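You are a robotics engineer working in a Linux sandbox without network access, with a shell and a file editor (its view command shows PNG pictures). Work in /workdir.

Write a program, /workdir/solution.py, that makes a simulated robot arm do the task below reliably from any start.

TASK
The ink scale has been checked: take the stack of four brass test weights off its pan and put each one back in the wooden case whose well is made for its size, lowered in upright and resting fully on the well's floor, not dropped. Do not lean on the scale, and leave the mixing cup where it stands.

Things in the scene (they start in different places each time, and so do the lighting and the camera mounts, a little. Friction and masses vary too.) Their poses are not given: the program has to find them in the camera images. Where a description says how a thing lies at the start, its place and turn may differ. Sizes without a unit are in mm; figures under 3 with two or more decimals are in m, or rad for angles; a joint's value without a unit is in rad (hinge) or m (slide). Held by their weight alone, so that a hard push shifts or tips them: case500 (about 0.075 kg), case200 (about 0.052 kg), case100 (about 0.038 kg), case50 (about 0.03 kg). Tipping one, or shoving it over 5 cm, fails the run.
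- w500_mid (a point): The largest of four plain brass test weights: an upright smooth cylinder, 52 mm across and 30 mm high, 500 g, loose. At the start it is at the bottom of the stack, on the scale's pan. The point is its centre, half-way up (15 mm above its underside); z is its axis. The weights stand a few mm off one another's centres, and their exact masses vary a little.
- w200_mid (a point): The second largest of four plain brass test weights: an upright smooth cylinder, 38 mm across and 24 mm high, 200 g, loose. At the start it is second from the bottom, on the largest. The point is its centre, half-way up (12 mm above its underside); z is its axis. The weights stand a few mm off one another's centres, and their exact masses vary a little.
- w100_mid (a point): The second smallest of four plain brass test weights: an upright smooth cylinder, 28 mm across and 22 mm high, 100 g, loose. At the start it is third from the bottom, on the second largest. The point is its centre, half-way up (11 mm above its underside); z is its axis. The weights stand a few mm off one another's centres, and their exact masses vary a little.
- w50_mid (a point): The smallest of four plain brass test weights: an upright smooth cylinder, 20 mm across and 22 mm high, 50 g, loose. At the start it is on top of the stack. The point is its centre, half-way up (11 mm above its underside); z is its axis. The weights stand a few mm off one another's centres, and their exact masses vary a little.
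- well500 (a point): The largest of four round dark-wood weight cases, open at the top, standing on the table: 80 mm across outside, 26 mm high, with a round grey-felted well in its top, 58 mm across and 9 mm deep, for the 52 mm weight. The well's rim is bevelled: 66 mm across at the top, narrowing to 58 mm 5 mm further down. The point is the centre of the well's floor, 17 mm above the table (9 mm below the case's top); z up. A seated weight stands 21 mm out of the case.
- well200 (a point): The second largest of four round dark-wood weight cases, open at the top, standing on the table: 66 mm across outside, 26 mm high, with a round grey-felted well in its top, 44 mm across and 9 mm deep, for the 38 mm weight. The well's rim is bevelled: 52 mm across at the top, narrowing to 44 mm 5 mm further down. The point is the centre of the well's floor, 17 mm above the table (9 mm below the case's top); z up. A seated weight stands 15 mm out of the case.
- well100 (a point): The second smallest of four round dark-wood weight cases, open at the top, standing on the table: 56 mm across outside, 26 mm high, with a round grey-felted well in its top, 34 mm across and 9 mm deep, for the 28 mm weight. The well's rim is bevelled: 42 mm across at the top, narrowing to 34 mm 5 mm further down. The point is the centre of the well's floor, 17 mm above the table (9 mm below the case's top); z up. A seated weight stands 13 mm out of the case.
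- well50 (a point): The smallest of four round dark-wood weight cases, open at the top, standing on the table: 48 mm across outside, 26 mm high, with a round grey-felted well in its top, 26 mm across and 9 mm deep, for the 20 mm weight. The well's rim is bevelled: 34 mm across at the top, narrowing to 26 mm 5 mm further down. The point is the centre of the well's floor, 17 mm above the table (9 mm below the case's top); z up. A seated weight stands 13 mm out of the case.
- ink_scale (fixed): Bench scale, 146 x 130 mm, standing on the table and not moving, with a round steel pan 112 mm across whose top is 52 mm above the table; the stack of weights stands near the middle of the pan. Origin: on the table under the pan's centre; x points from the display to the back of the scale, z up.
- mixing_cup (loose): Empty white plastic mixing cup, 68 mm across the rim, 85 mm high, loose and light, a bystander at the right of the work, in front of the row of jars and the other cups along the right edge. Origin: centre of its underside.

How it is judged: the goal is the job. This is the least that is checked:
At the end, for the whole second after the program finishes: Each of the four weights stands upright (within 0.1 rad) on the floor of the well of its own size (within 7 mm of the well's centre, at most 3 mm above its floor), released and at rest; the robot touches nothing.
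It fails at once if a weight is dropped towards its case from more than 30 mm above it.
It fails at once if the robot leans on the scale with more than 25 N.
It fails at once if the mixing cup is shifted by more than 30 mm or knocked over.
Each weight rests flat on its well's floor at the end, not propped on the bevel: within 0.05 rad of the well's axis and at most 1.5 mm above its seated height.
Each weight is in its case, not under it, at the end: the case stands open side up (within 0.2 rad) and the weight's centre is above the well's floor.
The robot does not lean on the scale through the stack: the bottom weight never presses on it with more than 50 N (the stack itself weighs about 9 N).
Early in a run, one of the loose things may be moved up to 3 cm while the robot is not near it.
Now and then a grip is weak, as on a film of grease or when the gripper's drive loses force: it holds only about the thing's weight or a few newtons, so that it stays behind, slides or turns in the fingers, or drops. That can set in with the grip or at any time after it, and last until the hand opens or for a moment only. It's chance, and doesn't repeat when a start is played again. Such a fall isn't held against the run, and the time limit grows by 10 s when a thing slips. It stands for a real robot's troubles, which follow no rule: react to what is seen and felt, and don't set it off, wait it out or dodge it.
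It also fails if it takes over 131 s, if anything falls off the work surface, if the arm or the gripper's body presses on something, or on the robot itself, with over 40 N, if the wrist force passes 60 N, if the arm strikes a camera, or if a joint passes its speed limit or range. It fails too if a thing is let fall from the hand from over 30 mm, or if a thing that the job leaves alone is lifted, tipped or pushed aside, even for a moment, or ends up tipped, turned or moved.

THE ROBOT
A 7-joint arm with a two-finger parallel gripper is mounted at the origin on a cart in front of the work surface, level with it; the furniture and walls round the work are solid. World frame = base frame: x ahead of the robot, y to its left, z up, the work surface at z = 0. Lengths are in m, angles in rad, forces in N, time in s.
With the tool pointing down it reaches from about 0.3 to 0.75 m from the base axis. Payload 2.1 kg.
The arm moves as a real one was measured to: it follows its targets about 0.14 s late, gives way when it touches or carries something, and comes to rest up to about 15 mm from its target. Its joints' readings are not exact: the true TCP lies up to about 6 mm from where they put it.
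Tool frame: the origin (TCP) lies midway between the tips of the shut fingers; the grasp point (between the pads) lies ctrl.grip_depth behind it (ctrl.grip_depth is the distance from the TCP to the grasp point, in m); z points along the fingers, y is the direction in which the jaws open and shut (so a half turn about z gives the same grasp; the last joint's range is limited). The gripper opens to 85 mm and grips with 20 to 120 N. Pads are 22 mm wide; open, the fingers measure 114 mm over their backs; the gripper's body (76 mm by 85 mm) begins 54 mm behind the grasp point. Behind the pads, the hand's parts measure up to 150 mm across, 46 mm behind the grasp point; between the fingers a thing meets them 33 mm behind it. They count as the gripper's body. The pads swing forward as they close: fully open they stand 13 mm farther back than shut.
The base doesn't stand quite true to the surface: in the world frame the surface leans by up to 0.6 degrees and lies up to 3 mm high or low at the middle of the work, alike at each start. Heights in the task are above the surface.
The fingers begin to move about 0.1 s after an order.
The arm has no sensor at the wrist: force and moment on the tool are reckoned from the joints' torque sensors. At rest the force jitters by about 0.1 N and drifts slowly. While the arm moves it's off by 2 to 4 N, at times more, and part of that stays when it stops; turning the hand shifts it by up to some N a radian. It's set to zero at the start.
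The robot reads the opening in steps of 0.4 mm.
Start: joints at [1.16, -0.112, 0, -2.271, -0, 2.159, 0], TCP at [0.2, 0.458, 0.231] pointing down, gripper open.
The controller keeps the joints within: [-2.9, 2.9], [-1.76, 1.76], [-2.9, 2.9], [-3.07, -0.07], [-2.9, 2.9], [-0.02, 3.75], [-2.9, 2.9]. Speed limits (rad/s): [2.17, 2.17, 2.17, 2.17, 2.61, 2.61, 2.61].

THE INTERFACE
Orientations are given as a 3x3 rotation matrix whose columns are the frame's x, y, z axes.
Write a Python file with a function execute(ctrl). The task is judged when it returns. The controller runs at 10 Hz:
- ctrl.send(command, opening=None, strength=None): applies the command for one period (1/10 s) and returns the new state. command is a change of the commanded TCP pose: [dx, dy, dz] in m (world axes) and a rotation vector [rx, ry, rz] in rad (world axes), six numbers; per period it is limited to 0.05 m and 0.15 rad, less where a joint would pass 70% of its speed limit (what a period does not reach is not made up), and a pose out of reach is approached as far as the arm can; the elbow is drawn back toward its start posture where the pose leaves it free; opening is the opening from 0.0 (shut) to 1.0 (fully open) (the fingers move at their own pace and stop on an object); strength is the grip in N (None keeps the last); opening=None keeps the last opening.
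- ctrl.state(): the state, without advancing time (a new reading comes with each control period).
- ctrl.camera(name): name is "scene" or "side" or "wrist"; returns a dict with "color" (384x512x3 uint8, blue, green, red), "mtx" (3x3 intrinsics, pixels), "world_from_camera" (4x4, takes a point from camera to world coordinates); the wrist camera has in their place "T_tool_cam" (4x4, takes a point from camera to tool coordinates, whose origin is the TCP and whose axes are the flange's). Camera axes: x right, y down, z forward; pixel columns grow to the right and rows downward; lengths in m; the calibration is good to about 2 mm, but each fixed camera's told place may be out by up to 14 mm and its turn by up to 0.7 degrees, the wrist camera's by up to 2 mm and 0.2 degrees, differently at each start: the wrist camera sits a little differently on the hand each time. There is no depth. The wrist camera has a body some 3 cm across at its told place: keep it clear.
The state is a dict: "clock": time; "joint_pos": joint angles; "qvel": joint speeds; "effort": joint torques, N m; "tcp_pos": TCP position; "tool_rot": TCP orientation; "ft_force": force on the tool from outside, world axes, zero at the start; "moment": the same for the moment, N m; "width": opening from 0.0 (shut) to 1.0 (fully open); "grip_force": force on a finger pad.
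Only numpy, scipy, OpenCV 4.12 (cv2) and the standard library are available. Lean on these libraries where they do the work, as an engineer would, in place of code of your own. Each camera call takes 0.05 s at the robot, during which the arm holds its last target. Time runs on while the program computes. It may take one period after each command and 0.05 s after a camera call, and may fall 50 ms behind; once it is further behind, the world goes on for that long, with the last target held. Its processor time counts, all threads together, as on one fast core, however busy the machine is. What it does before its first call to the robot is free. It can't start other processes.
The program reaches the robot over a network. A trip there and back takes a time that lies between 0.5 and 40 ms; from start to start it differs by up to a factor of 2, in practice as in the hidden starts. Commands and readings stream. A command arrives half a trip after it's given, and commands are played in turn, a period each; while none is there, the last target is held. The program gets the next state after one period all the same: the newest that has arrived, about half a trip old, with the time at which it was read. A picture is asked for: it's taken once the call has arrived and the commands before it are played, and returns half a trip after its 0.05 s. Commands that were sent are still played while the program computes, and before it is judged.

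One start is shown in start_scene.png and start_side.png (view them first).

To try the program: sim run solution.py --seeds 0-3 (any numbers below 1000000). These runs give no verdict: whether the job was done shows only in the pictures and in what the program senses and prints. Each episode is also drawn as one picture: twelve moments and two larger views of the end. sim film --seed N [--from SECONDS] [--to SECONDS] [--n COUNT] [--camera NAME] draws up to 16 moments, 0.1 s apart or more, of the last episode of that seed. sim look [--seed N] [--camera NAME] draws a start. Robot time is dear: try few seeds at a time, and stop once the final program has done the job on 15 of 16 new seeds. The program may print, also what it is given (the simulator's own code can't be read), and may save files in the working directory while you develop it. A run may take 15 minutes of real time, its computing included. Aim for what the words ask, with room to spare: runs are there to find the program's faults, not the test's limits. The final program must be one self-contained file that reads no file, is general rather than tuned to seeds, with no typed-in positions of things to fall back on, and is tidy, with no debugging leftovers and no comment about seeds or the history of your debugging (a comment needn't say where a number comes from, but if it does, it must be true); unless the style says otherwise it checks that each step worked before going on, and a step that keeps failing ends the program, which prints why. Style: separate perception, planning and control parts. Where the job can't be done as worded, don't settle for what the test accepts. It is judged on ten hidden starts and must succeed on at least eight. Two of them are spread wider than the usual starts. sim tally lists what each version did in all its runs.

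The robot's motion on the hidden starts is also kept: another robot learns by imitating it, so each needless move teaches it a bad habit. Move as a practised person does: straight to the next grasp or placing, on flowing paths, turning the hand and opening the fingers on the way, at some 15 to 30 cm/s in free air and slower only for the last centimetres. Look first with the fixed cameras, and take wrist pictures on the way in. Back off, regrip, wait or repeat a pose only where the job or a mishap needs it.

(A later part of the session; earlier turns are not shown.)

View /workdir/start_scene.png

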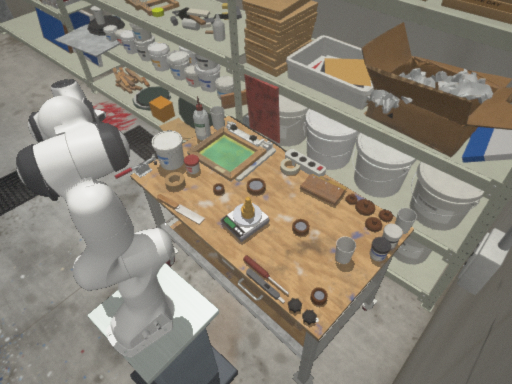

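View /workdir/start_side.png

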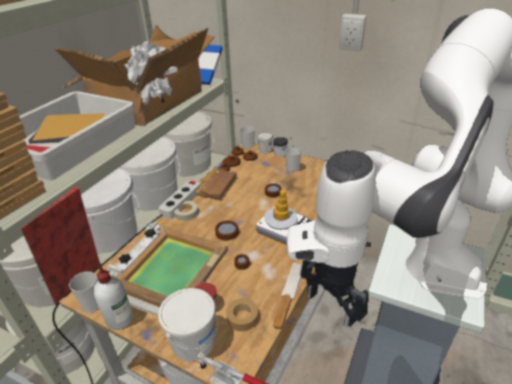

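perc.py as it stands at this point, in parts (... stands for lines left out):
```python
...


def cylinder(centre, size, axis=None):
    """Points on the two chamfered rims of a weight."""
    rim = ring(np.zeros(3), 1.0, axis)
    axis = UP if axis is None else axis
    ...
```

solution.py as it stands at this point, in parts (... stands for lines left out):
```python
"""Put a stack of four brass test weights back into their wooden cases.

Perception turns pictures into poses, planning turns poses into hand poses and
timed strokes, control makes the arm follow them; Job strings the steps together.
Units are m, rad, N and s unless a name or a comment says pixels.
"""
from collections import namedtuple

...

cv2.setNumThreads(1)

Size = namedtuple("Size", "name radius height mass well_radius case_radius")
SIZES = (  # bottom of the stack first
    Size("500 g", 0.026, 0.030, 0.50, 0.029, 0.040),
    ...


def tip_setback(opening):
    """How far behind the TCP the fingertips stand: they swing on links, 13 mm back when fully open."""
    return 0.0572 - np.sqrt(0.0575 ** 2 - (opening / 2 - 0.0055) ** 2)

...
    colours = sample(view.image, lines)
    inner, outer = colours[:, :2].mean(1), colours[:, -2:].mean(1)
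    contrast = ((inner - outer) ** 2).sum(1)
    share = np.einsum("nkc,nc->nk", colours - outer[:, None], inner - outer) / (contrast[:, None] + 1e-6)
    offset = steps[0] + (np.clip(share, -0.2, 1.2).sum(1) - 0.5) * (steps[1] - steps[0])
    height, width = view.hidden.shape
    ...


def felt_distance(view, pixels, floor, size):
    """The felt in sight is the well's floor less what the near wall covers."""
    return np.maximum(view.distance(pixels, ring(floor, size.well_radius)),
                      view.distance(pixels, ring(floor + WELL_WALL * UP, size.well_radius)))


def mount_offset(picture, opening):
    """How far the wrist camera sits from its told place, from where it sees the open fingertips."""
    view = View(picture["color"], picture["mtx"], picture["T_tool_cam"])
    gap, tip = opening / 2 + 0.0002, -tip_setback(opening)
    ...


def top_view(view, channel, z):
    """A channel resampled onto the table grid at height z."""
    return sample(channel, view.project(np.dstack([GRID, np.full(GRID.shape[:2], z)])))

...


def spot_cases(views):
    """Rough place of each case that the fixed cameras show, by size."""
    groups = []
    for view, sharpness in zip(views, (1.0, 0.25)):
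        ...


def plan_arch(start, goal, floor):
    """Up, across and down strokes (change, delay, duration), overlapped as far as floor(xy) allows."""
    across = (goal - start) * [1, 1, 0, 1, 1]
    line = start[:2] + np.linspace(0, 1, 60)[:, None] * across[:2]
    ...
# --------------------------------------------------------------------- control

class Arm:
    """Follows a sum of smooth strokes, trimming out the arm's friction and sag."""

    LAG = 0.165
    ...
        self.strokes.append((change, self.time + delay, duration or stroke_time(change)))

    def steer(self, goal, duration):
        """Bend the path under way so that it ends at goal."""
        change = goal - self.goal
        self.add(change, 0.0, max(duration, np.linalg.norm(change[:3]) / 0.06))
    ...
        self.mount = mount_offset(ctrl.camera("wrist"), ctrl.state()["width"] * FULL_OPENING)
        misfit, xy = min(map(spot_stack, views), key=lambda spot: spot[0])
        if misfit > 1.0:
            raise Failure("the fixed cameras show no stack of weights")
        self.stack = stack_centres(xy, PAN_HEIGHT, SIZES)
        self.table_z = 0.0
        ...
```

```bash
cd /workdir; cat > solution.py <<'E'
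"""Put a stack of four brass test weights back into their wooden cases.

Perception turns pictures into poses, planning turns poses into hand poses and timed
strokes, control makes the arm follow them, and Job strings the steps together.
Units are m, rad, N and s unless a comment says otherwise.
"""
from collections import namedtuple

import cv2
import numpy as np
from scipy.optimize import least_squares, linear_sum_assignment
from scipy.spatial.transform import Rotation

cv2.setNumThreads(1)

Size = namedtuple("Size", "name radius height mass well_radius case_radius")
Pose = namedtuple("Pose", "centre axis")  # of a weight; the axis points upward
Grip = namedtuple("Grip", "centre tilt")  # of a weight in the tool frame; the tilt is about the jaws' axis

SIZES = (  # bottom of the stack first
    Size("500 g", 0.026, 0.030, 0.50, 0.029, 0.040),
    Size("200 g", 0.019, 0.024, 0.20, 0.022, 0.033),
    Size("100 g", 0.014, 0.022, 0.10, 0.017, 0.028),
    Size("50 g", 0.010, 0.022, 0.05, 0.013, 0.024),
)
CHAMFER = 0.0015  # of the weights' rims
PAN_HEIGHT, SCALE_RADIUS = 0.052, 0.085
CASE_HEIGHT, WELL_FLOOR, WELL_DEPTH = 0.026, 0.017, 0.009
WELL_WALL = 0.003  # upright wall in sight between the felt and the bevel
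REACH = (0.28, 0.80)
FULL_OPENING = 0.085
UP = np.array([0.0, 0.0, 1.0])


class Mishap(Exception):
    """A step went wrong and may be tried again."""


class Failure(Exception):
    """The job cannot be finished; the message says why."""


def tip_setback(opening):
    """How far behind the TCP the fingertips stand: they swing on links, 13 mm back when fully open."""
    return 0.0572 - np.sqrt(0.0575 ** 2 - (opening / 2 - 0.0055) ** 2)


def apart(a, b):
    """Distance along the table."""
    return np.linalg.norm(a[..., :2] - b[..., :2], axis=-1)


def lean(axis):
    return np.arccos(min(abs(axis[2]), 1.0))


# ------------------------------------------------------------ perception: views

ANGLES = np.linspace(0, 2 * np.pi, 48, endpoint=False)
CIRCLE = np.column_stack([np.cos(ANGLES), np.sin(ANGLES), np.zeros_like(ANGLES)])


def ring(centre, radius):
    return centre + radius * CIRCLE


def weight_shape(size, centre, axis=UP):
    """Points on the two chamfered rims of a weight."""
    x, y, z = axis if axis[2] >= 0 else -axis
    rim = CIRCLE[:, :2] @ np.array([[1 - x * x / (1 + z), -x * y / (1 + z), -x],
                                    [-x * y / (1 + z), 1 - y * y / (1 + z), -y]])
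    side, face = size.radius * rim, (size.radius - CHAMFER) * rim
    inner, outer = (size.height / 2 - CHAMFER) * axis, size.height / 2 * axis
    return centre + np.vstack([side - inner, side + inner, face - outer, face + outer])


def case_shape(foot, radius):
    rim = ring(foot, radius)[::2]
    return np.vstack([rim, rim + CASE_HEIGHT * UP])


def box(xs, ys, zs):
    return np.array([[x, y, z] for x in xs for y in ys for z in zs])


def sample(channel, pixels, mode=cv2.INTER_LINEAR):
    values = cv2.remap(channel, (pixels if pixels.ndim == 3 else pixels[None]).astype(np.float32), None,
                       mode, borderMode=cv2.BORDER_REPLICATE)
    return values if pixels.ndim == 3 else values[0]


class View:
    """A calibrated picture. Colours are log ratios, which shadows leave alone, judged against the table's."""

    def __init__(self, picture, pose):
        self.image = picture["color"].astype(np.float32)
        self.mtx, self.rot, self.eye = picture["mtx"], pose[:3, :3], pose[:3, 3]
        blue, green, red = cv2.split(cv2.log(cv2.GaussianBlur(self.image, (0, 0), 0.8) + 3))
        self.light, self.yellow, self.red = green, green - blue, red - green
        yellow, red = self.yellow[::4, ::4], self.red[::4, ::4]
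        wooden = (red > 0.12) & (yellow > 0.18) & (yellow < 1.9 * red)
        if wooden.sum() < 100:
            wooden = red >= np.percentile(red, 90)
        self.table_yellow, self.table_red = np.median(yellow[wooden]), np.median(red[wooden])
        brass = ((self.yellow - self.table_yellow - 1.4 * (self.red - self.table_red) > 0.1)
                 & (self.yellow > 0.75 * self.table_yellow) & (self.red > 0.5 * self.table_red)
                 & (self.light > np.log(28)))
        self.brass = cv2.morphologyEx(brass.astype(np.uint8), cv2.MORPH_OPEN, np.ones((3, 3), np.uint8))
        self.hidden = np.zeros_like(self.brass)

    def grey(self):
        return self.red + self.yellow < 0.5 * (self.table_red + self.table_yellow)

    def table(self):
        return (abs(self.red - self.table_red) < 0.11) & (abs(self.yellow - self.table_yellow) < 0.16)

    def project(self, points):
        pixels = (points - self.eye) @ self.rot @ self.mtx.T
        return pixels[..., :2] / pixels[..., 2:]

    def on_plane(self, pixels, z):
        rays = np.insert(pixels, 2, 1.0, axis=-1) @ (self.rot @ np.linalg.inv(self.mtx)).T
        return self.eye + rays * (z - self.eye[2]) / rays[..., 2:]

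    def pixels_per_metre(self, point):
        return self.mtx[0, 0] / ((point - self.eye) @ self.rot[:, 2])

    def paint(self, mask, points, margin=2):
        """Fill in the outline of the convex body spanned by points, grown by margin pixels."""
        if np.all((points - self.eye) @ self.rot[:, 2] > 0.02):
            hull = cv2.convexHull(np.round(self.project(points)).astype(np.int32))
            cv2.fillConvexPoly(mask, hull, 1)
            cv2.polylines(mask, [hull], True, 1, 2 * margin)

    def distance(self, pixels, points):
        """Signed distance in pixels from the outline of the convex body spanned by points."""
        flat = self.project(points)
        hull = flat[cv2.convexHull(flat.astype(np.float32), returnPoints=False)[:, 0]]
        edges = np.concatenate([hull[1:], hull[:1]]) - hull
        normals = edges[:, ::-1] * [1, -1] / (np.hypot(*edges.T)[:, None] + 1e-12)
        return (pixels @ normals.T - (normals * hull).sum(1)).max(1)


class WristView(View):
    """The view from the hand, with the fingers and their links marked as hidden."""

    def __init__(self, picture, mount_offset, tcp, tool_rot, opening):
        hand = np.eye(4)
        hand[:3, :3], hand[:3, 3] = tool_rot, tcp + tool_rot @ mount_offset
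        super().__init__(picture, hand @ picture["T_tool_cam"])
        self.tcp, self.tool_rot = tcp, tool_rot
        gap, tip = opening / 2, -tip_setback(opening)
        pad = box((-0.009, 0.011), (gap, gap + 0.008), (tip - 0.04, tip))
        link = box((-0.011, 0.011), (gap + 0.006, gap + 0.014), (tip - 0.05, tip - 0.018))
        knuckle = box((-0.015, 0.02), (gap + 0.001, gap + 0.04), (-0.07, tip - 0.046))
        for part in (pad, link, knuckle):
            for side in (-1, 1):
                self.paint(self.hidden, tcp + (part * [1, side, 1]) @ tool_rot.T)


def fixed_view(picture):
    return View(picture, picture["world_from_camera"])


def measure_mount(picture, opening):
    """How far the wrist camera sits from its told place, from where it sees the open fingertips."""
    view = View(picture, picture["T_tool_cam"])
    grey = cv2.GaussianBlur(view.image[..., 1], (0, 0), 1.0)
    gap, tip = opening / 2 + 0.0002, -tip_setback(opening)
    faces = np.array([[0.0, gap, tip], [0.0, -gap, tip]])
    corners = faces + [[-0.0084, 0.0012, 0.0], [-0.0084, -0.0012, 0.0]]
    steps = np.arange(-12, 12.1, 0.25)

    def darkening(pixel, direction):
        profile = sample(grey, pixel + np.outer(steps, direction))
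        fall = profile[:-8] - profile[8:]
        peak = abs(steps[4:-4] - steps[4 + np.argmax(fall)]) < 2
        return pixel + np.multiply(direction, np.average(steps[4:-4][peak], weights=np.maximum(fall[peak], 1e-3)))

    told = view.project(faces)
    columns = np.array([darkening(p, (np.sign(p[0] - told[:, 0].mean()), 0))[0] for p in told])
    rows = np.array([darkening(p, (0, 1))[1] for p in view.project(corners) + np.outer(columns - told[:, 0], (1, 0))])
    result = least_squares(lambda mm: np.r_[view.project(faces - mm / 1000)[:, 0] - columns,
                                            view.project(corners - mm / 1000)[:, 1] - rows], np.zeros(3))
    return result.x / 1000 if np.linalg.norm(result.x) < 3.5 and abs(result.fun).max() < 2 else np.zeros(3)


# ------------------------------------------- perception: outlines, from close by

def blobs(mask, least_area):
    contours, _ = cv2.findContours(mask, cv2.RETR_CCOMP, cv2.CHAIN_APPROX_NONE)
    return [c[:, 0].astype(float) for c in contours if -cv2.contourArea(c, True) >= least_area]


def edge_points(view, contour, count=70):
    """Sub-pixel points on a blob's unhidden edge, and the pixels just outside them."""
    tangent = np.roll(contour, -3, 0) - np.roll(contour, 3, 0)
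    normal = tangent[:, ::-1] * [-1, 1] / (np.hypot(*tangent.T)[:, None] + 1e-9)
    stride = max(1, len(contour) // count)
    contour, normal = contour[::stride], normal[::stride]
    steps = np.linspace(-2.5, 4.0, 14)
    lines = contour[:, None] + steps[:, None] * normal[:, None]
    colours = sample(view.image, lines)
    inner, outer = colours[:, :2].mean(1), colours[:, -2:].mean(1)
    contrast = ((inner - outer) ** 2).sum(1)
    share = np.einsum("nkc,nc->nk", colours - outer[:, None], inner - outer) / (contrast[:, None] + 1e-6)
    offset = steps[0] + (np.clip(share, -0.2, 1.2).sum(1) - 0.5) * (steps[1] - steps[0])
    height, width = view.hidden.shape
    usable = ((contrast > 15 ** 2) & ~sample(view.hidden, lines, cv2.INTER_NEAREST).any(1)
              & (lines > 0).all((1, 2)) & (lines < [width - 1, height - 1]).all((1, 2)))
    return (contour + offset[:, None] * normal)[usable], lines[usable, -1]


Fit = namedtuple("Fit", "x explained misfit")


def fit(outline_error, start, prior_error):
    """Robust fit of an outline: its parameters, the share of edge points it explains and its mean error in pixels."""
    def errors(mm):
        pixels = outline_error(mm / 1000)
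        return np.r_[np.sign(pixels) * np.sqrt(np.sqrt(0.25 + pixels ** 2) - 0.5), prior_error(mm / 1000)]

    x = least_squares(errors, 1000 * start, method="lm", xtol=1e-5, ftol=2e-3, max_nfev=15 * (len(start) + 1)).x / 1000
    pixels = abs(outline_error(x))
    return Fit(x, np.mean(pixels < 1.2), np.mean(np.minimum(pixels, 3)))


def brass_blobs(view, mask, size, z):
    """Where brass patches big enough to be the weight would stand if their middles were at height z."""
    found = []
    for contour in blobs(mask, 15):
        moments = cv2.moments(contour.astype(np.float32))
        point = view.on_plane(np.array([moments["m10"], moments["m01"]]) / moments["m00"], z)
        area = abs(moments["m00"]) / view.pixels_per_metre(point) ** 2
        if area > 0.3 * np.pi * size.radius ** 2:
            found.append((point, contour, area))
    return found


def stack_centres(xy, base, sizes):
    heights = np.array([size.height for size in sizes])
    return np.column_stack([np.broadcast_to(xy, (len(sizes), 2)), base + np.cumsum(heights) - heights / 2])


def fit_stack(view, sizes, base, near):
    """Centres of upright weights standing on one another, and the share of their common outline explained."""
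    found = brass_blobs(view, view.brass, sizes[0], base + 0.4 * sum(size.height for size in sizes))
    found = [blob for blob in found if apart(blob[0], near) < 0.06]
    if not found:
        return None, 0.0
    guess, contour, _ = min(found, key=lambda blob: apart(blob[0], near))
    pixels, _ = edge_points(view, contour)
    if len(pixels) < 25:
        return None, 0.0

    def centres(x):
        return stack_centres(x[1:].reshape(-1, 2), x[0], sizes)

    def outline_error(x):
        return np.min([view.distance(pixels, weight_shape(s, c)) for s, c in zip(sizes, centres(x))], axis=0)

    def prior_error(x):
        return np.r_[(x[0] - base) / 0.01, np.diff(x[1:].reshape(-1, 2), axis=0).ravel() / 0.006]

    result = fit(outline_error, np.r_[base, guess[:2]], prior_error)
    if len(sizes) > 1:
        result = fit(outline_error, np.r_[result.x[0], np.tile(result.x[1:], len(sizes))], prior_error)
    return centres(result.x), result.explained


def stray_brass(view, size, others, z):
    """Brass patches that the other weights, given as {size: pose}, do not account for; hides those weights."""
    for other, pose in others.items():
        slack = 0.002 if isinstance(view, WristView) else 0.02
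        view.paint(view.hidden, weight_shape(other, *pose), max(1, round(slack * view.pixels_per_metre(pose.centre))))
    return [(point, contour) for point, contour, area in brass_blobs(view, view.brass & (1 - view.hidden), size, z)
            if in_reach(point) and area < 9 * size.radius ** 2]


def fit_loose_weight(view, contour, size, guess):
    """Pose of a single weight that may stand, lie or lean; None if the blob is not that weight."""
    pixels, _ = edge_points(view, contour)
    if len(pixels) < 25:
        return None

    def attempt(start, axis_of):
        result = fit(lambda x: view.distance(pixels, weight_shape(size, x[:3], axis_of(x[3:] * 100))), start,
                     lambda x: (x[2:3] - guess[2]) / 0.05)
        return result, axis_of(result.x[3:] * 100)

    def lying(turn):
        return np.array([np.cos(turn[0]), np.sin(turn[0]), 0.0])

    def leaning(turn):
        return Rotation.from_rotvec([turn[0], turn[1], 0.0]).apply(UP)

    def misfit(found):
        return found[0].misfit

    upright = attempt(guess, lambda _: UP)
    best = upright
    if misfit(upright) > 0.3:
        flat = min((attempt(np.r_[guess, turn / 100], lying) for turn in np.arange(4) * np.pi / 4), key=misfit)
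        best = min(upright, flat, key=misfit)
    if misfit(best) > 0.35:
        free = min((attempt(np.r_[best[0].x[:3], tilt * np.cos(turn) / 100, tilt * np.sin(turn) / 100], leaning)
                    for tilt in (0.4, 1.1) for turn in np.arange(4) * np.pi / 2), key=misfit)
        best = free if misfit(free) < 0.65 * misfit(best) else best
    result, axis = best
    return Pose(result.x[:3], axis if axis[2] >= 0 else -axis) if result.explained > 0.75 else None


def fit_held(view, size, grip):
    """The weight's place and tilt in the fingers, given what they were before; None if it is not made out."""
    spot = tuple(view.project(view.tcp + view.tool_rot @ grip.centre))
    contours = blobs(view.brass, 400)
    if not contours:
        return None
    pixels, _ = edge_points(view, max(contours, key=lambda c: cv2.pointPolygonTest(c.astype(np.float32), spot, True)))
    if len(pixels) < 20:
        return None

    def outline_error(x):
        axis = view.tool_rot @ [np.sin(100 * x[3]), 0.0, np.cos(100 * x[3])]
        return view.distance(pixels, weight_shape(size, view.tcp + view.tool_rot @ x[:3], axis))

    start = np.r_[grip.centre, grip.tilt / 100]
    result = fit(outline_error, start, lambda x: (x - start) / [0.001, 0.001, 0.005, 0.0005])
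    if result.misfit > 0.4:
        turned = [fit(outline_error, start + [0, 0, 0.003, turn], lambda x: (x - start) / [0.005, 0.001, 0.01, 0.02])
                  for turn in (-0.004, 0.004)]
        result = min([result] + [t for t in turned if t.misfit < 0.6 * result.misfit], key=lambda r: r.misfit)
    return Grip(result.x[:3], 100 * result.x[3]) if result.explained > 0.75 else None


def felt_distance(view, pixels, floor, radius):
    """The felt in sight is the well's floor less what the near wall covers."""
    return np.maximum(view.distance(pixels, ring(floor, radius)),
                      view.distance(pixels, ring(floor + WELL_WALL * UP, radius)))


Felt = namedtuple("Felt", "size pixels centre coverage")


def find_felts(view, floor_z):
    """Round grey patches edged with dark wood; coverage is 1 for a whole circle and 0.36 for half of one."""
    mask = cv2.morphologyEx((view.grey() & (view.hidden == 0)).astype(np.uint8), cv2.MORPH_OPEN, np.ones((5, 5), np.uint8))
    near_brass = cv2.dilate(view.brass, np.ones((7, 7), np.uint8))
    felts = []
    for contour in blobs(mask, 150):
        pixels, outside = edge_points(view, contour)
        if len(contour) > 800 or len(pixels) < 20:
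            continue
        red, yellow = sample(view.red, outside), sample(view.yellow, outside)
        darker = sample(view.light, outside) < sample(view.light, 2 * pixels - outside) - 0.15
        wooden = (red > view.table_red + 0.04) | (darker & (red > 0.75 * view.table_red))
        pixels = pixels[wooden & (yellow < 1.5 * red) & (sample(near_brass, pixels, cv2.INTER_NEAREST) == 0)]
        if len(pixels) < 20:
            continue
        rim = view.on_plane(pixels, floor_z + WELL_WALL / 2)[:, :2]
        x, y, c = np.linalg.lstsq(np.c_[2 * rim, np.ones(len(rim))], (rim ** 2).sum(1), rcond=None)[0]
        radius = np.sqrt(c + x * x + y * y)
        size = min(SIZES, key=lambda s: abs(np.log(s.well_radius / radius)))
        coverage = 1 - np.linalg.norm((rim - [x, y]).mean(0)) / radius
        round_enough = np.median(abs(apart(rim, np.array([x, y])) - radius)) < 0.0006
        if abs(np.log(size.well_radius / radius)) < 0.15 and coverage > 0.12 and round_enough:
            felts.append(Felt(size, pixels, np.array([x, y, floor_z]), coverage))
    return felts


def fit_well(view, felt, z, z_spread):
    """Centre of a well's floor and the spread left in its height, given the height believed so far; or None."""
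    def attempt(height, spread):
        return fit(lambda x: felt_distance(view, felt.pixels, x, felt.size.well_radius), felt.centre,
                   lambda x: (x[2:] - height) / spread)

    seen = attempt(z, 0.03)
    if seen.explained < 0.8 or abs(seen.x[2] - z) > 0.025:
        return None
    seen_spread = 0.007 * (view.eye[2] - z) / felt.coverage
    weight = z_spread ** 2 / (z_spread ** 2 + seen_spread ** 2)
    return attempt(z + weight * (seen.x[2] - z), 1e-5).x, max(z_spread * np.sqrt(1 - weight), 0.0015)


# ------------------------------------------- perception: the fixed cameras' survey

CELL = 0.004
GRID = np.stack(np.meshgrid(np.arange(0.2, 0.9, CELL), np.arange(-0.6, 0.6, CELL), indexing="ij"), axis=-1)


def in_reach(points):
    distance = np.hypot(points[..., 0], points[..., 1])
    return (distance > REACH[0]) & (distance < REACH[1]) & (points[..., 0] > 0.25)


def top_view(view, channel, z):
    """A channel resampled onto the table grid at height z."""
    return sample(channel, view.project(np.insert(GRID, 2, z, axis=-1)))


def spot_stack(views):
    """Rough place of the whole stack: the brass patch nearest to it in area."""
    stack_area = 0.004
    spots = [(abs(np.log(area / stack_area)), point[:2]) for view in views
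             for point, _, area in brass_blobs(view, view.brass, SIZES[0], PAN_HEIGHT + 0.041) if in_reach(point)]
    misfit, xy = min(spots, key=lambda spot: spot[0], default=(np.inf, None))
    return xy if misfit < 1.0 else None


def case_candidates(view, count=5):
    """Places where a view shows a grey spot ringed with dark brown, each with its likeliest size."""
    light = top_view(view, view.light, CASE_HEIGHT - 0.004)
    colour = top_view(view, view.red + view.yellow, CASE_HEIGHT - 0.004)
    x, y = CELL * np.mgrid[-14:15, -14:15]
    radius, sector = np.hypot(x, y), (np.arctan2(y, x) // (np.pi / 2)) % 4

    def mean(channel, region):
        return cv2.filter2D(channel, -1, (region / region.sum()).astype(np.float32))

    scores = []
    for size in SIZES:
        felt = radius < 0.7 * size.well_radius
        wood = (radius > size.well_radius + 0.003) & (radius < size.case_radius + 0.001)
        around = (radius > size.case_radius + 0.006) & (radius < size.case_radius + 0.016)
        wood_light = np.sort([mean(light, wood & (sector == k)) for k in range(4)], axis=0)[2]
        scores.append(np.min([mean(light, around) - wood_light, mean(light, felt) - wood_light + 0.15,
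                              2 * (mean(colour, wood) - mean(colour, felt))], axis=0))
    score = np.max(scores, axis=0) * in_reach(GRID)
    peaks = np.argwhere((score == cv2.dilate(score, np.ones((13, 13)))) & (score > 0.08))
    peaks = sorted(map(tuple, peaks), key=lambda cell: -score[cell])[:count]
    return [(GRID[cell], SIZES[np.argmax([s[cell] for s in scores])]) for cell in peaks]


def match_case(view, xy, size):
    """Fit a blurred drawing of a case to a view: its place, its well's radius and the likeness (0 to 1)."""
    centre = np.r_[xy, CASE_HEIGHT / 2]
    span = int((size.case_radius + 0.016) * view.pixels_per_metre(centre))
    patch = np.mgrid[-span:span + 1, -span:span + 1].reshape(2, -1).T
    pixels = patch[np.hypot(*patch.T) <= span] + np.round(view.project(centre))
    colours = sample(view.image, pixels)

    def shares(x):  # x: place and well radius in mm, blur in pixels
        foot, well = np.r_[x[:2] / 1000, 0.0], abs(x[2]) / 1000
        distances = [view.distance(pixels, case_shape(foot, well + size.case_radius - size.well_radius)),
                     felt_distance(view, pixels, foot + WELL_FLOOR * UP, well)]
        body, felt = 0.5 - 0.5 * np.tanh(np.array(distances) / (0.2 + abs(x[3])))
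        return np.column_stack([felt, body - felt, 1 - body])

    def errors(x):
        drawing = shares(x)
        return (drawing @ np.linalg.lstsq(drawing, colours, rcond=None)[0] - colours).ravel()

    result = least_squares(errors, np.r_[1000 * xy, 1000 * size.well_radius, 1.0], method="lm", ftol=1e-2, max_nfev=30)
    felt, wood, around = np.maximum(np.linalg.lstsq(shares(result.x), colours, rcond=None)[0], 1)
    looks_right = (wood[1] < 0.85 * min(felt[1], around[1]) and wood[2] > 1.2 * wood[0]
                   and np.log(felt[2] / felt[0]) < 0.7 * (view.table_red + view.table_yellow))
    likeness = 1 - np.mean(result.fun ** 2) / colours.var(axis=0).mean()
    return result.x[:2] / 1000, abs(result.x[2]) / 1000, likeness * looks_right


def spot_cases(scene, side):
    """Rough place of each case that the fixed cameras show, by size."""
    groups = []
    for view, sharpness in ((scene, 1.0), (side, 0.25)):
        for xy, size in case_candidates(view):
            xy, radius, likeness = match_case(view, xy, size)
            if likeness < 0.5 or not 0.008 < radius < 0.036:
                continue
            group = next((g for g in groups if apart(g[0], xy) < 0.055), None)
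            if group is None:
                groups.append(group := [])
            group.append(np.r_[xy, radius, sharpness / (1.05 - likeness) ** 2])
    spots, costs = [], []
    for group in map(np.array, groups):
        x, y, radius = np.average(group[:, :3], axis=0, weights=group[:, 3])
        spots.append(np.array([x, y]))
        costs.append([((radius - size.well_radius) / 0.003) ** 2 - 2 * np.log(group[:, 3].sum()) for size in SIZES])
    rows, columns = linear_sum_assignment(np.reshape(costs, (-1, len(SIZES))))
    return {SIZES[column]: spots[row] for row, column in zip(rows, columns)}


def map_clutter(views, cases, scale_xy):
    """Distance on the table grid to anything else that may stand 6 cm tall: no view shows bare table behind it."""
    occupied = (apart(GRID, scale_xy) > SCALE_RADIUS + 0.04).astype(np.uint8)
    for view in views:
        bare = view.table().astype(np.uint8)
        for size, xy in cases.items():
            view.paint(bare, case_shape(np.r_[xy, 0.0], size.case_radius))
        occupied &= 1 - top_view(view, bare, 0.06)
    occupied = cv2.morphologyEx(occupied, cv2.MORPH_OPEN, cv2.getStructuringElement(cv2.MORPH_ELLIPSE, (9, 9)))
    return CELL * cv2.distanceTransform(1 - occupied, cv2.DIST_L2, 5)


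class World:
    """What is known of the table, in the frame of the arm's readings."""

    def __init__(self, scene, side):
        self.scale_xy = spot_stack((scene, side))
        if self.scale_xy is None:
            raise Failure("the fixed cameras show no stack of weights")
        cases = spot_cases(scene, side)
        self.clutter = map_clutter((scene, side), cases, self.scale_xy)
        self.table_z = 0.0
        self.wells = {size: np.r_[xy, WELL_FLOOR] for size, xy in cases.items()}
        self.well_spreads = {}
        self.stack = list(SIZES)
        self.weights = {size: Pose(centre, UP)
                        for size, centre in zip(SIZES, stack_centres(self.scale_xy, PAN_HEIGHT, SIZES))}

    def take(self, size):
        """Forget where a weight stands."""
        self.weights.pop(size, None)
        if size in self.stack:
            self.stack.remove(size)

    def see_stack(self, view):
        near = self.weights[self.stack[0]].centre if self.stack[0] in self.weights else self.scale_xy
        centres, explained = fit_stack(view, self.stack, self.table_z + PAN_HEIGHT, near)
        if explained < 0.75:
            return False
        self.weights.update({size: Pose(centre, UP) for size, centre in zip(self.stack, centres)})
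        self.table_z = centres[0, 2] - self.stack[0].height / 2 - PAN_HEIGHT
        return True

    def see_back_on_stack(self, view, size):
        """Whether a weight that left the hand stands on the stack again: the rest alone do not explain the outline."""
        if not self.stack or fit_stack(view, self.stack, self.table_z + PAN_HEIGHT, self.scale_xy)[1] > 0.9:
            return False
        centres, explained = fit_stack(view, self.stack + [size], self.table_z + PAN_HEIGHT, self.scale_xy)
        if explained < 0.9 or apart(centres[-1], centres[-2]) > self.stack[-1].radius:
            return False
        self.stack.append(size)
        return self.see_stack(view)

    def strays(self, view, size):
        others = {other: pose for other, pose in self.weights.items() if other != size}
        return stray_brass(view, size, others, self.table_z + size.height)

    def see_weight(self, view, size):
        if size in self.stack:
            return self.see_stack(view)
        if self.stack:
            self.see_stack(view)
        for point, contour in sorted(self.strays(view, size), key=lambda blob: apart(blob[0], view.tcp))[:3]:
            pose = fit_loose_weight(view, contour, size, point)
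            if pose is not None and -0.005 < pose.centre[2] - self.table_z < PAN_HEIGHT + 0.065:
                self.weights[size] = pose
                return True
        return False

    def see_wells(self, view):
        """Update the wells in sight and return their sizes. A well of another size than thought swaps places."""
        seen = set()
        for felt in find_felts(view, self.table_z + WELL_FLOOR):
            size, before = felt.size, self.wells.get(felt.size)
            elsewhere = before is None or apart(before, felt.centre) > 0.06
            if elsewhere and (felt.coverage < 0.6 or size in self.well_spreads):
                continue
            z = before[2] if size in self.well_spreads else self.table_z + WELL_FLOOR
            found = fit_well(view, felt, z, self.well_spreads.get(size, 0.004))
            if found is None:
                continue
            self.wells[size], self.well_spreads[size] = found
            seen.add(size)
            for other in [o for o in self.wells if o != size and apart(self.wells[o], found[0]) < 0.04]:
                del self.wells[other]
                self.well_spreads.pop(other, None)
                if elsewhere and before is not None:
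                    self.wells[other] = before
        return seen

    def is_seated(self, size):
        pose, well = self.weights.get(size), self.wells.get(size)
        return (pose is not None and well is not None and lean(pose.axis) < 0.05
                and apart(pose.centre, well) < 0.004 and abs(pose.centre[2] - size.height / 2 - well[2]) < 0.005)

    def posts(self, skip):
        """The scale, the cases and the weights other than skip as upright cylinders: x, y, radius, top."""
        posts = [[*self.scale_xy, SCALE_RADIUS, self.table_z + PAN_HEIGHT]]
        posts += [[*well[:2], size.case_radius, well[2] + WELL_DEPTH] for size, well in self.wells.items()]
        posts += [[*pose.centre[:2], size.radius, pose.centre[2] + size.height / 2]
                  for size, pose in self.weights.items() if size != skip]
        return np.array(posts)


# -------------------------------------------------------------------- planning
# A hand pose is [x, y, z, yaw, pitch]. Pitch tilts the hand about the jaws' axis; positive pitch lifts the camera.

CLEAR_HEIGHT = 0.105  # above the cups and jars that stand round the work
SPARE_OPENING = 0.024
UPRIGHT = 0.15  # a weight that leans less than this is handled as if it stood straight


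def hand_rotation(pose):
    return Rotation.from_euler("ZY", pose[3:]).as_matrix() @ np.diag([1.0, -1.0, -1.0])


def rise(dz):
    return np.array([0.0, 0.0, dz, 0.0, 0.0])


def backed_off(pose, distance):
    return pose - distance * np.r_[hand_rotation(pose)[:, 2], 0.0, 0.0]


def azimuth(point):
    return np.arctan2(point[1], point[0])


def ease(phase):
    return 0.5 - 0.5 * np.cos(np.pi * np.clip(phase, 0, 1))


def stroke_time(change):
    """Duration of a smooth stroke that peaks at about 0.3 m/s and 1.1 rad/s at most."""
    return 0.35 + max(np.linalg.norm(change[:3]) / 0.22, np.linalg.norm(change[3:]) / 0.75)


def lowest_path(world, hang, tilted):
    """The least height of the TCP over any place, with a load that hangs this far below it."""
    tall = [post for post in world.posts(None) if post[3] + 0.012 > world.table_z + CLEAR_HEIGHT]

    def floor(xy):
        lowest = np.full(len(xy), world.table_z + CLEAR_HEIGHT)
        for post in tall:
            lowest = np.maximum(lowest, (post[3] + 0.012) * (tilted | (apart(xy, post) < 0.08)))
        return lowest + hang
    return floor


def plan_arch(start, goal, floor):
    """Up, across and down strokes (change, delay, duration), overlapped as far as floor(xy) allows."""
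    across = (goal - start) * [1, 1, 0, 1, 1]
    swing = 0.1 * np.linalg.norm(across[3:])  # how far turning carries the hand's outer parts

    def limit(share):
        way = np.linalg.norm(across[:2]) + swing
        funnels = np.minimum(start[2] + 4 * way * share, goal[2] + 6 * way * (1 - share))
        return np.minimum(floor(start[:2] + np.outer(share, across[:2])), funnels) - 0.001

    top = max(start[2], goal[2], limit(np.linspace(0, 1, 60)).max() + 0.006)
    up, down = rise(top - start[2]), rise(goal[2] - top)
    t_up, t_across, t_down = (stroke_time(change) for change in (up, across, down))
    times = np.arange(0, t_up + t_across + t_down, 0.03)
    heights = start[2] + up[2] * ease(times / t_up)
    delay = next((d for d in np.arange(0, t_up, 0.05) if np.all(heights >= limit(ease((times - d) / t_across)))), t_up)
    lowest, end = limit(ease((times - delay) / t_across)), delay + t_across
    descent = next((d for d in np.arange(delay, end, 0.05)
                    if np.all(heights + down[2] * ease((times - d) / max(t_down, end - d)) >= lowest)), end)
    return [(up, 0.0, t_up), (across, delay, t_across), (down, descent, max(t_down, end - descent))]


def hand_balls(opening):
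    """Balls (x, y, z, radius in the tool frame) that cover the fingers, the gripper, the camera and the wrist."""
    gap = opening / 2
    finger = np.array([[0, gap + 0.004, -0.01, 0.01], [0, gap + 0.008, -0.03, 0.013],
                       [0, gap + 0.016, -0.052, 0.018], [0, gap + 0.018, -0.08, 0.022]])
    return np.vstack([finger, finger * [1, -1, 1, 1],
                      [[0, 0, -0.108, 0.045], [0, 0, -0.16, 0.048], [-0.069, -0.019, -0.145, 0.028],
                       [-0.055, 0, -0.175, 0.04], [0, 0, -0.225, 0.055], [0, 0, -0.29, 0.06]]])


def awkwardness(world, size, pose, yaw_now):
    """Cost of a hand pose at a weight: nearness to other things, to the arm's limits, and turning."""
    rot, balls, posts = hand_rotation(pose), hand_balls(2 * size.radius + SPARE_OPENING), world.posts(size)
    points, radii = pose[:3] + balls[:, :3] @ rot.T, balls[:, 3]
    to_posts = np.hypot(np.maximum(apart(points[:, None], posts) - posts[:, 2], 0),
                        np.maximum(points[:, 2:] - posts[:, 3], 0)) - radii[:, None]
    cells = np.clip(np.round((points[:, :2] - GRID[0, 0]) / CELL).astype(int), 0, np.array(GRID.shape[:2]) - 1)
    to_clutter = np.hypot(world.clutter[tuple(cells.T)], np.maximum(points[:, 2] - 0.09, 0)) - radii
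    crowding = np.sum(np.maximum(1 - to_posts / 0.012, 0) ** 2) + np.sum(np.maximum(1 - to_clutter / 0.04, 0) ** 2)
    stretch = np.linalg.norm(pose[:3] - 0.28 * rot[:, 2] - 0.333 * UP)  # from the shoulder to the wrist
    twist = abs(pose[3] - azimuth(pose))
    strain = max(0.33 - stretch, stretch - 0.74, 0) / 0.01 + max(twist - 2.5, 0) / 0.03
    return crowding + strain + 0.05 * twist ** 2 + 0.08 * (pose[3] - yaw_now) ** 2


def standing_pose(size, grip, support, yaw):
    """The hand pose that stands the held weight upright on the point support."""
    pose = np.r_[0.0, 0.0, 0.0, yaw, grip.tilt if abs(grip.tilt) > 0.06 else 0.0]
    pose[:3] = support + size.height / 2 * UP - hand_rotation(pose) @ grip.centre
    return pose


def upright_grip(size):
    """The grip that leaves the fingertips just clear of the case when the weight is seated."""
    reach = size.height - WELL_DEPTH - 0.0025
    return Grip((size.height / 2 - reach - tip_setback(2 * size.radius)) * UP, 0.0)


def plan_yaw(world, size, grip, support, yaw_now):
    yaws = azimuth(support) + np.linspace(-1.6, 1.6, 17)
    return min(yaws, key=lambda yaw: awkwardness(world, size, standing_pose(size, grip, support, yaw), yaw_now))


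def plan_grasp(world, size, yaw_now, keep_yaw):
    """A hand pose for taking a weight, and the weight's tilt in that grip.

    The jaws close across the weight's axis. One that lies on its side is taken with the hand tilted
    one way, so that tilting it the other way stands the weight up.
    """
    centre, axis = world.weights[size]
    if lean(axis) < UPRIGHT:
        foot, grip = centre - size.height / 2 * UP, upright_grip(size)
        return standing_pose(size, grip, foot, yaw_now if keep_yaw else plan_yaw(world, size, grip, foot, yaw_now)), 0.0
    options = []
    for top in [axis] + [-axis] * int(lean(axis) > 1.4):
        slant = np.arccos(top[2])
        for side, most_pitch in ((-1, 0.62), (1, 0.87)):
            pitch = side * min(slant, most_pitch)
            yaw = azimuth(centre) + (azimuth(side * top) - azimuth(centre) + np.pi) % (2 * np.pi) - np.pi
            pose, tilt = np.r_[0.0, 0.0, 0.0, yaw, pitch], pitch - side * slant
            if abs(tilt) < UPRIGHT:
                pose[:3] = centre - hand_rotation(pose) @ upright_grip(size).centre
            else:
                depth = min(size.radius - 0.010, 0.004) + tip_setback(2 * size.radius)
                pose[:3] = centre + 0.003 * top + depth * hand_rotation(pose)[:, 2]
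            pose[2] = max(pose[2], world.table_z + 0.011 * abs(np.sin(pitch)) + 0.003)
            options.append((pose, tilt))
    return min(options, key=lambda option: awkwardness(world, size, option[0], yaw_now) + abs(option[0][4])
               + 5 * keep_yaw * abs(option[0][3] - yaw_now))


def plan_stand(world, size, grip, hand):
    """A bare place among the cases and the scale, and the hand's yaw, for standing a tilted weight up."""
    posts = world.posts(size)
    spots = np.array([a[:2] + share * (b[:2] - a[:2]) for k, a in enumerate(posts[:5]) for b in posts[:k]
                      for share in np.linspace(0.25, 0.75, 5)])
    room = np.minimum((apart(spots[:, None], posts) - posts[:, 2]).min(1), 0.05)
    spots = spots[np.argsort(apart(spots, hand) / 20 - room)[:12]]
    options = [(np.r_[xy, world.table_z], azimuth(xy) + turn) for xy in spots
               for turn in (-2.0, -1.6, -1.2, -0.8, 0.8, 1.2, 1.6, 2.0)]
    return min(options, key=lambda option: 3 * apart(option[0], hand)
               + 200 * max(size.radius + 0.02 - (apart(option[0], posts) - posts[:, 2]).min(), 0)
               + awkwardness(world, size, standing_pose(size, grip, *option), hand[3]))


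def lookouts(hand):
    """Hand poses from which the wrist camera covers the arm's reach, in an order that starts nearby."""
    bearings = [-0.55, 0.0, 0.55] if hand[1] < 0 else [0.55, 0.0, -0.55]
    rounds = [(0.45, b) for b in bearings] + [(0.66, 0.8 * b) for b in reversed(bearings)]
    return [np.array([r * np.cos(b), r * np.sin(b), 0.24, b, 0.0]) for r, b in rounds]


# --------------------------------------------------------------------- control

class Arm:
    """Follows a sum of smooth strokes, trimming out the arm's friction and sag."""

    PERIOD, LAG, STIFFNESS = 0.1, 0.165, 550.0
    PULL, PULL_LIMIT = np.repeat([0.6, 0.5], 3), np.repeat([0.01, 0.03], 3)  # proportional trim
    GAIN, TRIM_LIMIT = np.repeat([0.33, 0.15], 3), np.repeat([0.04, 0.2], 3)  # integral trim
    HASTE = np.array([0.05, 0.05, 0.11, 0.3, 0.3])  # speeds above which the integral trim fades out

    def __init__(self, ctrl):
        self.ctrl, self.state = ctrl, ctrl.state()
        rot = self.state["tool_rot"]
        self.settled = np.r_[self.tcp, azimuth(rot[:, 0]), 0.0]
        self.sent = self.tcp.copy(), rot
        self.strokes, self.time = [], 0.0
        self.history = [np.r_[self.state["clock"], self.settled]]
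        self.error, self.trim, self.pull = np.zeros((3, 6))
        self.trimming = np.ones(6, bool)
        self.jaws, self.strength, self.load = None, None, 0.0

    @property
    def tcp(self):
        return self.state["tcp_pos"]

    @property
    def opening(self):
        return self.state["width"] * FULL_OPENING

    @property
    def push(self):
        """Upward force on the hand, apart from the load's weight."""
        return self.state["ft_force"][2] + self.load

    @property
    def goal(self):
        return self.settled + sum(change for change, _, _ in self.strokes)

    @property
    def target(self):
        return self.target_at(self.time)

    @property
    def time_left(self):
        return max([start + span - self.time for _, start, span in self.strokes], default=0.0)

    def target_at(self, time):
        return self.settled + sum(change * ease((time - start) / span) for change, start, span in self.strokes)

    def add(self, change, delay=0.0, duration=None):
        self.strokes.append((change, self.time + delay, duration or stroke_time(change)))

    def steer(self, goal):
        """Bend the path under way so that it ends at goal."""
        change = goal - self.goal
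        self.add(change, 0.0, stroke_time(change) + min(10 * np.linalg.norm(change[:3]), 0.25))

    def brake(self):
        """Drop the strokes under way for the second half of one that starts at the present speed."""
        now, span = self.target, 0.6
        change = (self.target_at(self.time + 0.01) - now) / 0.01 * span / (np.pi / 2)
        self.settled, self.strokes = now - change / 2, [(change, self.time - span / 2, span)]

    def stop_here(self):
        """Take the height reached as the target, which ends any pressing."""
        self.settled, self.strokes = np.r_[self.target[:2], self.tcp[2], self.target[3:]], []
        self.history = [np.r_[self.state["clock"], self.settled]]

    def set_jaws(self, opening, strength=None):
        self.jaws, self.strength = min(opening / FULL_OPENING, 1.0), strength

    def step(self):
        self.time += self.PERIOD
        done = [start + span <= self.time + 1e-6 for _, start, span in self.strokes]
        self.settled = self.settled + sum(stroke[0] for stroke, over in zip(self.strokes, done) if over)
        self.strokes = [stroke for stroke, over in zip(self.strokes, done) if not over]
        target, trim = self.target, self.trim + self.pull
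        position = target[:3] + trim[:3] + self.load / self.STIFFNESS * UP
        rot = Rotation.from_rotvec(trim[3:]).as_matrix() @ hand_rotation(target)
        command = np.r_[position - self.sent[0], Rotation.from_matrix(rot @ self.sent[1].T).as_rotvec()]
        self.state = self.ctrl.send(command, self.jaws, self.strength)
        self.sent = position, rot
        self.history = self.history[-8:] + [np.r_[self.state["clock"], target]]
        self.update_trim()

    def update_trim(self):
        history = np.array(self.history)
        due = np.array([np.interp(self.state["clock"] - self.LAG, history[:, 0], c) for c in history[:, 1:].T])
        turn = Rotation.from_matrix(hand_rotation(due) @ self.state["tool_rot"].T).as_rotvec()
        self.error = np.r_[due[:3] - self.tcp, turn]
        pace = (history[-1] - history[max(-4, -len(history))])[1:] / (3 * self.PERIOD)
        calm = 1 / (1 + np.sum((pace / self.HASTE) ** 2))
        self.trim = np.clip(self.trim + self.trimming * self.GAIN * calm * self.error, -self.TRIM_LIMIT, self.TRIM_LIMIT)
        self.pull = np.where(self.trimming, self.PULL * np.clip(self.error, -self.PULL_LIMIT, self.PULL_LIMIT), self.pull)

    def picture(self):
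        """A wrist picture, and the hand's place, turn and opening when it was taken, 0.05 s before the next reading."""
        before = self.state
        picture = self.ctrl.camera("wrist")
        after = self.state = self.ctrl.state()
        share = 1 - 0.05 / max(after["clock"] - before["clock"], 0.05)
        turn = Rotation.from_matrix(after["tool_rot"] @ before["tool_rot"].T).as_rotvec()
        return picture, (before["tcp_pos"] + share * (after["tcp_pos"] - before["tcp_pos"]),
                         Rotation.from_rotvec(share * turn).as_matrix() @ before["tool_rot"], self.opening)


# --------------------------------------------------------------------- the job

class Job:
    ATTEMPTS = 7
    STRENGTH, FULL_STRENGTH = 60.0, 120.0

    def __init__(self, ctrl):
        self.ctrl = ctrl
        self.world = World(*self.fixed_views())
        self.mount = measure_mount(ctrl.camera("wrist"), ctrl.state()["width"] * FULL_OPENING)
        self.arm = Arm(ctrl)
        self.held, self.grip = None, None

    def run(self):
        for size in reversed(SIZES):
            self.put_away(size)
        self.finish_strokes()

    def put_away(self, size):
        world, trouble = self.world, None
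        for _ in range(self.ATTEMPTS):
            try:
                if size not in world.wells:
                    self.find_well(size)
                if self.held is None:
                    if size not in world.weights:
                        self.find_weight(size)
                    if world.is_seated(size):
                        return
                    self.pick(size)
                if abs(self.grip.tilt) > 2 * UPRIGHT:
                    self.stand_up(size)
                    self.pick(size)
                self.insert(size)
                return
            except Mishap as mishap:
                trouble = mishap
                print(f"{size.name} weight: {mishap}")
                self.arm.trimming[:] = True
                self.arm.brake()
        raise Failure(f"the {size.name} weight is not in its case after {self.ATTEMPTS} attempts: {trouble}")

    # Moving and looking

    def step(self):
        """One control period, watching the grip and the force on the hand."""
        arm = self.arm
        arm.step()
        if self.held is not None:
            force = arm.state["grip_force"]
            if arm.opening < 0.012 or (arm.opening < 2 * self.held.radius - 0.006 and force < 3):
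                self.held, arm.load = None, 0.0
                raise Mishap("it slipped out of the fingers")
            if force < 0.6 * self.STRENGTH:
                arm.set_jaws(0.0, self.FULL_STRENGTH)
        if arm.push > 16 or np.linalg.norm(arm.state["ft_force"]) > 32:
            arm.stop_here()
            arm.add(rise(0.02))
            while arm.strokes:
                arm.step()
            raise Mishap("the hand ran into something")

    def travel(self, goal):
        arm = self.arm
        hang = 0.0 if self.held is None else self.grip.centre[2] + self.held.height / 2
        tilted = max(abs(goal[4]), abs(arm.goal[4])) > UPRIGHT
        for stroke in plan_arch(arm.goal, goal, lowest_path(self.world, hang, tilted)):
            arm.add(*stroke)

    def advance(self, across, height=np.inf):
        """Go on until the target is this near to the goal, across the table and in height."""
        arm = self.arm
        while arm.strokes:
            left = arm.goal - arm.target
            if np.hypot(*left[:2]) + 0.05 * np.hypot(*left[3:]) <= across and abs(left[2]) <= height:
                break
            self.step()

    def finish_strokes(self):
        while self.arm.strokes:
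            self.step()

    def look(self):
        picture, hand = self.arm.picture()
        return WristView(picture, self.mount, *hand)

    def look_from(self, pose):
        self.travel(pose)
        self.finish_strokes()
        return self.look()

    def fixed_views(self):
        return [fixed_view(self.ctrl.camera(name)) for name in ("scene", "side")]

    # Finding what is not where it was thought to be

    def find_well(self, size):
        for pose in lookouts(self.arm.goal):
            self.world.see_wells(self.look_from(pose))
            if size in self.world.wells:
                return
        raise Failure(f"the case for the {size.name} weight is nowhere to be seen")

    def find_weight(self, size):
        arm, world = self.arm, self.world
        arm.set_jaws(2 * size.radius + SPARE_OPENING)
        here = arm.goal * [1, 1, 1, 1, 0]
        if world.stack and apart(arm.tcp, world.scale_xy) < 0.05:
            below = world.weights[world.stack[-1]].centre + world.stack[-1].height / 2 * UP
            view = self.look_from(np.r_[below + (size.height + 0.025) * UP, here[3:]])
            if world.see_back_on_stack(view, size):
                return
        else:
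            view = self.look_from(np.r_[here[:2], max(here[2], world.table_z + CLEAR_HEIGHT), here[3:]])
        world.see_wells(view)
        if world.see_weight(view, size):
            return
        spots = [point for seen in [view] + self.fixed_views() for point, _ in world.strays(seen, size)]
        spots = sorted(spots, key=lambda point: apart(point, here))[:3]
        for pose in [np.r_[point[:2], 0.16, azimuth(point), 0.0] for point in spots] + lookouts(here):
            if world.see_weight(self.look_from(pose), size):
                return
        raise Failure(f"the {size.name} weight is nowhere to be seen")

    # Picking up

    def pick(self, size):
        arm, world = self.arm, self.world
        on_stack = size in world.stack
        yaw = plan_yaw(world, size, upright_grip(size), world.wells[size], arm.goal[3]) if on_stack else arm.goal[3]
        grasp, tilt = plan_grasp(world, size, yaw, on_stack)
        hover = size.height + 0.015

        def take_aim(distance):
            nonlocal grasp, tilt
            view = self.look()
            seen = world.see_weight(view, size)
            if seen:
                grasp, tilt = plan_grasp(world, size, grasp[3], True)
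                arm.steer(backed_off(grasp, distance))
            return seen, view

        self.travel(backed_off(grasp, hover))
        while arm.strokes and arm.tcp[2] < world.table_z + 0.07:
            self.step()
        arm.set_jaws(2 * size.radius + SPARE_OPENING)
        if on_stack:
            self.advance(0.05)
            world.see_wells(take_aim(hover)[1])
        self.advance(0.006, 0.015)
        if not (take_aim(hover)[0] or self.finish_strokes() or take_aim(hover)[0]):
            world.take(size)
            raise Mishap("it is not where it was seen before")
        self.advance(0.005, 0.015)
        arm.add(grasp - arm.goal, 0.0, 0.8)
        if on_stack:
            self.advance(0.005, size.height + 0.002)
            take_aim(0.0)
        self.close_on(size, tilt)

    def close_on(self, size, tilt):
        arm, world = self.arm, self.world
        self.advance(0.001, 0.002)
        for _ in range(10):
            if np.all(abs((arm.goal[:3] - arm.tcp) @ arm.state["tool_rot"]) < [0.0025, 0.002, 0.002]) or arm.push > 7:
                break
            self.step()
        arm.set_jaws(0.0, self.STRENGTH)
        for _ in range(10):
            before = arm.opening
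            self.step()
            arm.trimming[:] = arm.opening > 2 * size.radius + 0.004
            if arm.opening < 2 * size.radius + 0.003 and (arm.state["grip_force"] > 20 or before - arm.opening < 0.001):
                break
        arm.trimming[:] = True
        centre = world.weights[size].centre
        world.take(size)
        if not -0.006 < arm.opening - 2 * size.radius < 0.003:
            arm.set_jaws(2 * size.radius + SPARE_OPENING)
            for _ in range(3):
                self.step()
            raise Mishap("the fingers did not close on it")
        self.held, arm.load = size, 9.81 * size.mass
        self.grip = Grip((centre - arm.tcp) @ arm.state["tool_rot"] * [1, 0, 1], tilt)

    # Putting down

    def insert(self, size):
        arm, world = self.arm, self.world
        yaw = plan_yaw(world, size, self.grip, world.wells[size], arm.goal[3])
        hover = rise(WELL_DEPTH + 0.02)

        def seat():
            return standing_pose(size, self.grip, world.wells[size], yaw)

        def take_aim():
            view, believed = self.look(), world.wells[size]
            self.grip = fit_held(view, size, self.grip) or self.grip
            seen = size in world.see_wells(view)
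            if size not in world.wells or apart(world.wells[size], believed) > 0.06:
                raise Mishap("this case is made for another weight")
            if abs(self.grip.tilt) > 2 * UPRIGHT:
                raise Mishap("it turned in the fingers")
            arm.steer(seat() + hover)
            return seen

        self.travel(seat() + hover)
        self.advance(0.045)
        take_aim()
        self.advance(0.004)
        seen = take_aim()
        self.advance(0.003, 0.02)
        if not (take_aim() or seen):
            if size not in world.see_wells(self.look_from(seat() + np.r_[0.04 * np.cos(yaw), 0.04 * np.sin(yaw), 0.15, 0, 0])):
                del world.wells[size]
                world.well_spreads.pop(size, None)
            raise Mishap("its well was out of sight")
        self.advance(0.003, 0.012)
        self.lower(seat(), WELL_DEPTH + 0.002)
        if arm.tcp[2] - seat()[2] > 0.0035:
            self.grip = fit_held(self.look(), size, self.grip) or self.grip
            if arm.tcp[2] - seat()[2] > 0.0035:
                world.well_spreads[size] = 0.004
                self.lift_clear(0.06)
                raise Mishap("it stopped short of the well's floor")
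        self.release(size)
        if not world.is_seated(size):
            world.take(size)
            raise Mishap("it is not seen standing in its well")

    def stand_up(self, size):
        arm = self.arm
        support, yaw = plan_stand(self.world, size, self.grip, arm.goal)
        self.travel(standing_pose(size, self.grip, support, yaw) + rise(0.025))
        self.advance(0.004)
        self.grip = fit_held(self.look(), size, self.grip) or self.grip
        pose = standing_pose(size, self.grip, support, yaw)
        arm.steer(pose + rise(0.025))
        self.advance(0.003, 0.012)
        self.lower(pose, 0.0)
        self.release(size)
        if size not in self.world.weights:
            raise Mishap("it is not seen standing on the table")

    def lower(self, pose, gate):
        """Lower the load until it is felt to rest; it passes gate, a height above pose, only when lined up."""
        arm = self.arm
        pushes, stalls, waited = [arm.push], 0, 0
        while stalls < 2:
            above = arm.goal[2] - pose[2]
            drop = np.clip(0.3 * (above - gate), 0.0025, 0.006)
            if gate and gate < above + 0.002 < gate + 0.008 and apart(arm.tcp, pose) > 0.0016 and waited < 12:
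                drop, waited = 0.0, waited + 1
            if above < -0.025:
                raise Mishap("there was nothing under it")
            arm.settled = arm.settled - rise(drop)
            arm.trimming[2] = above > gate + 0.004
            height = arm.tcp[2]
            self.step()
            pushed = arm.push - np.median(pushes[-8:])
            if pushed > 2.0 and (height - arm.tcp[2] < 0.0007 or pushed > 5):
                stalls += 1
                arm.trimming[:] = False
            else:
                stalls = 0
                pushes.append(arm.push)
        arm.stop_here()

    def lift_clear(self, distance):
        self.arm.trimming[:] = True
        self.arm.add(rise(distance))
        self.advance(1.0, 0.005)

    def release(self, size):
        """Let go, start to draw back, and on the way see how the weight stands."""
        arm, world = self.arm, self.world
        centre = arm.tcp + arm.state["tool_rot"] @ self.grip.centre
        self.held, arm.load = None, 0.0
        arm.set_jaws(2 * size.radius + SPARE_OPENING - 0.004)
        for _ in range(8):
            self.step()
            if arm.opening > 2 * size.radius + 0.005:
                break
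        arm.trimming[:] = True
        arm.add(backed_off(arm.goal, 0.055) - arm.goal)
        self.advance(0.012, 0.012)
        centres, explained = fit_stack(self.look(), [size], centre[2] - size.height / 2, centre)
        if explained > 0.75:
            world.weights[size] = Pose(centres[0], UP)


def execute(ctrl):
    try:
        Job(ctrl).run()
        print("All four weights are in their cases.")
    except Failure as failure:
        print("Stopped:", failure)
E
cat > mk.sh <<'E'
cat solution.py wrap.py > dev.py
E
cat >> wrap.py <<'E'

J = {}
def fmt(x):
    if isinstance(x, Pose): return "(%s ax %s)" % (fmt(x.centre), np.round(x.axis, 2))
    if isinstance(x, Grip): return "(%s t %.2f)" % (fmt(x.centre), x.tilt)
    if isinstance(x, Size): return x.name
    if isinstance(x, np.ndarray): return str(np.round(x * 1000, 1))
    return str(x)
def dbg(*a): print("%.1f" % J["j"].arm.state["clock"], *map(fmt, a))
def after(cls, name, f):
    old = getattr(cls, name)
    def new(s, *a):
        if cls is Job: J["j"] = s
        r = old(s, *a); f(s, r, *a); return r
    setattr(cls, name, new)
VERB = True
after(Job, "__init__", lambda s, r, c: dbg("mount", s.mount, "stack", s.world.scale_xy, *[x for k, v in s.world.wells.items() for x in (k, v[:2])]))
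after(World, "see_weight", lambda s, r, v, k: (VERB or not r or k not in s.stack) and dbg("  weight", k, r, s.weights.get(k), "tcp", v.tcp))
after(World, "see_back_on_stack", lambda s, r, v, k: dbg("  back on stack", r))
after(World, "see_wells", lambda s, r, v: J["j"].held and (VERB or J["j"].held not in r) and dbg("  well", J["j"].held in r, s.wells.get(J["j"].held), "grip", J["j"].grip, "tcp", v.tcp))
after(Job, "close_on", lambda s, r, k, t: dbg("GRASP", k, s.grip, "err", s.arm.goal[:3] - s.arm.tcp, "yaw/pitch", s.arm.goal[3:] / 1000))
after(Job, "lower", lambda s, r, p, g: dbg("LOWERED off", s.arm.tcp - p[:3], s.grip, "push %.1f grip %.0f" % (s.arm.push, s.arm.state["grip_force"])))
after(Job, "release", lambda s, r, k: dbg("RELEASED", s.world.weights[k].centre - k.height / 2 * UP - s.world.wells[k] if k in s.world.weights else None))
E
sh mk.sh; sim run dev.py --seeds 2-3
```

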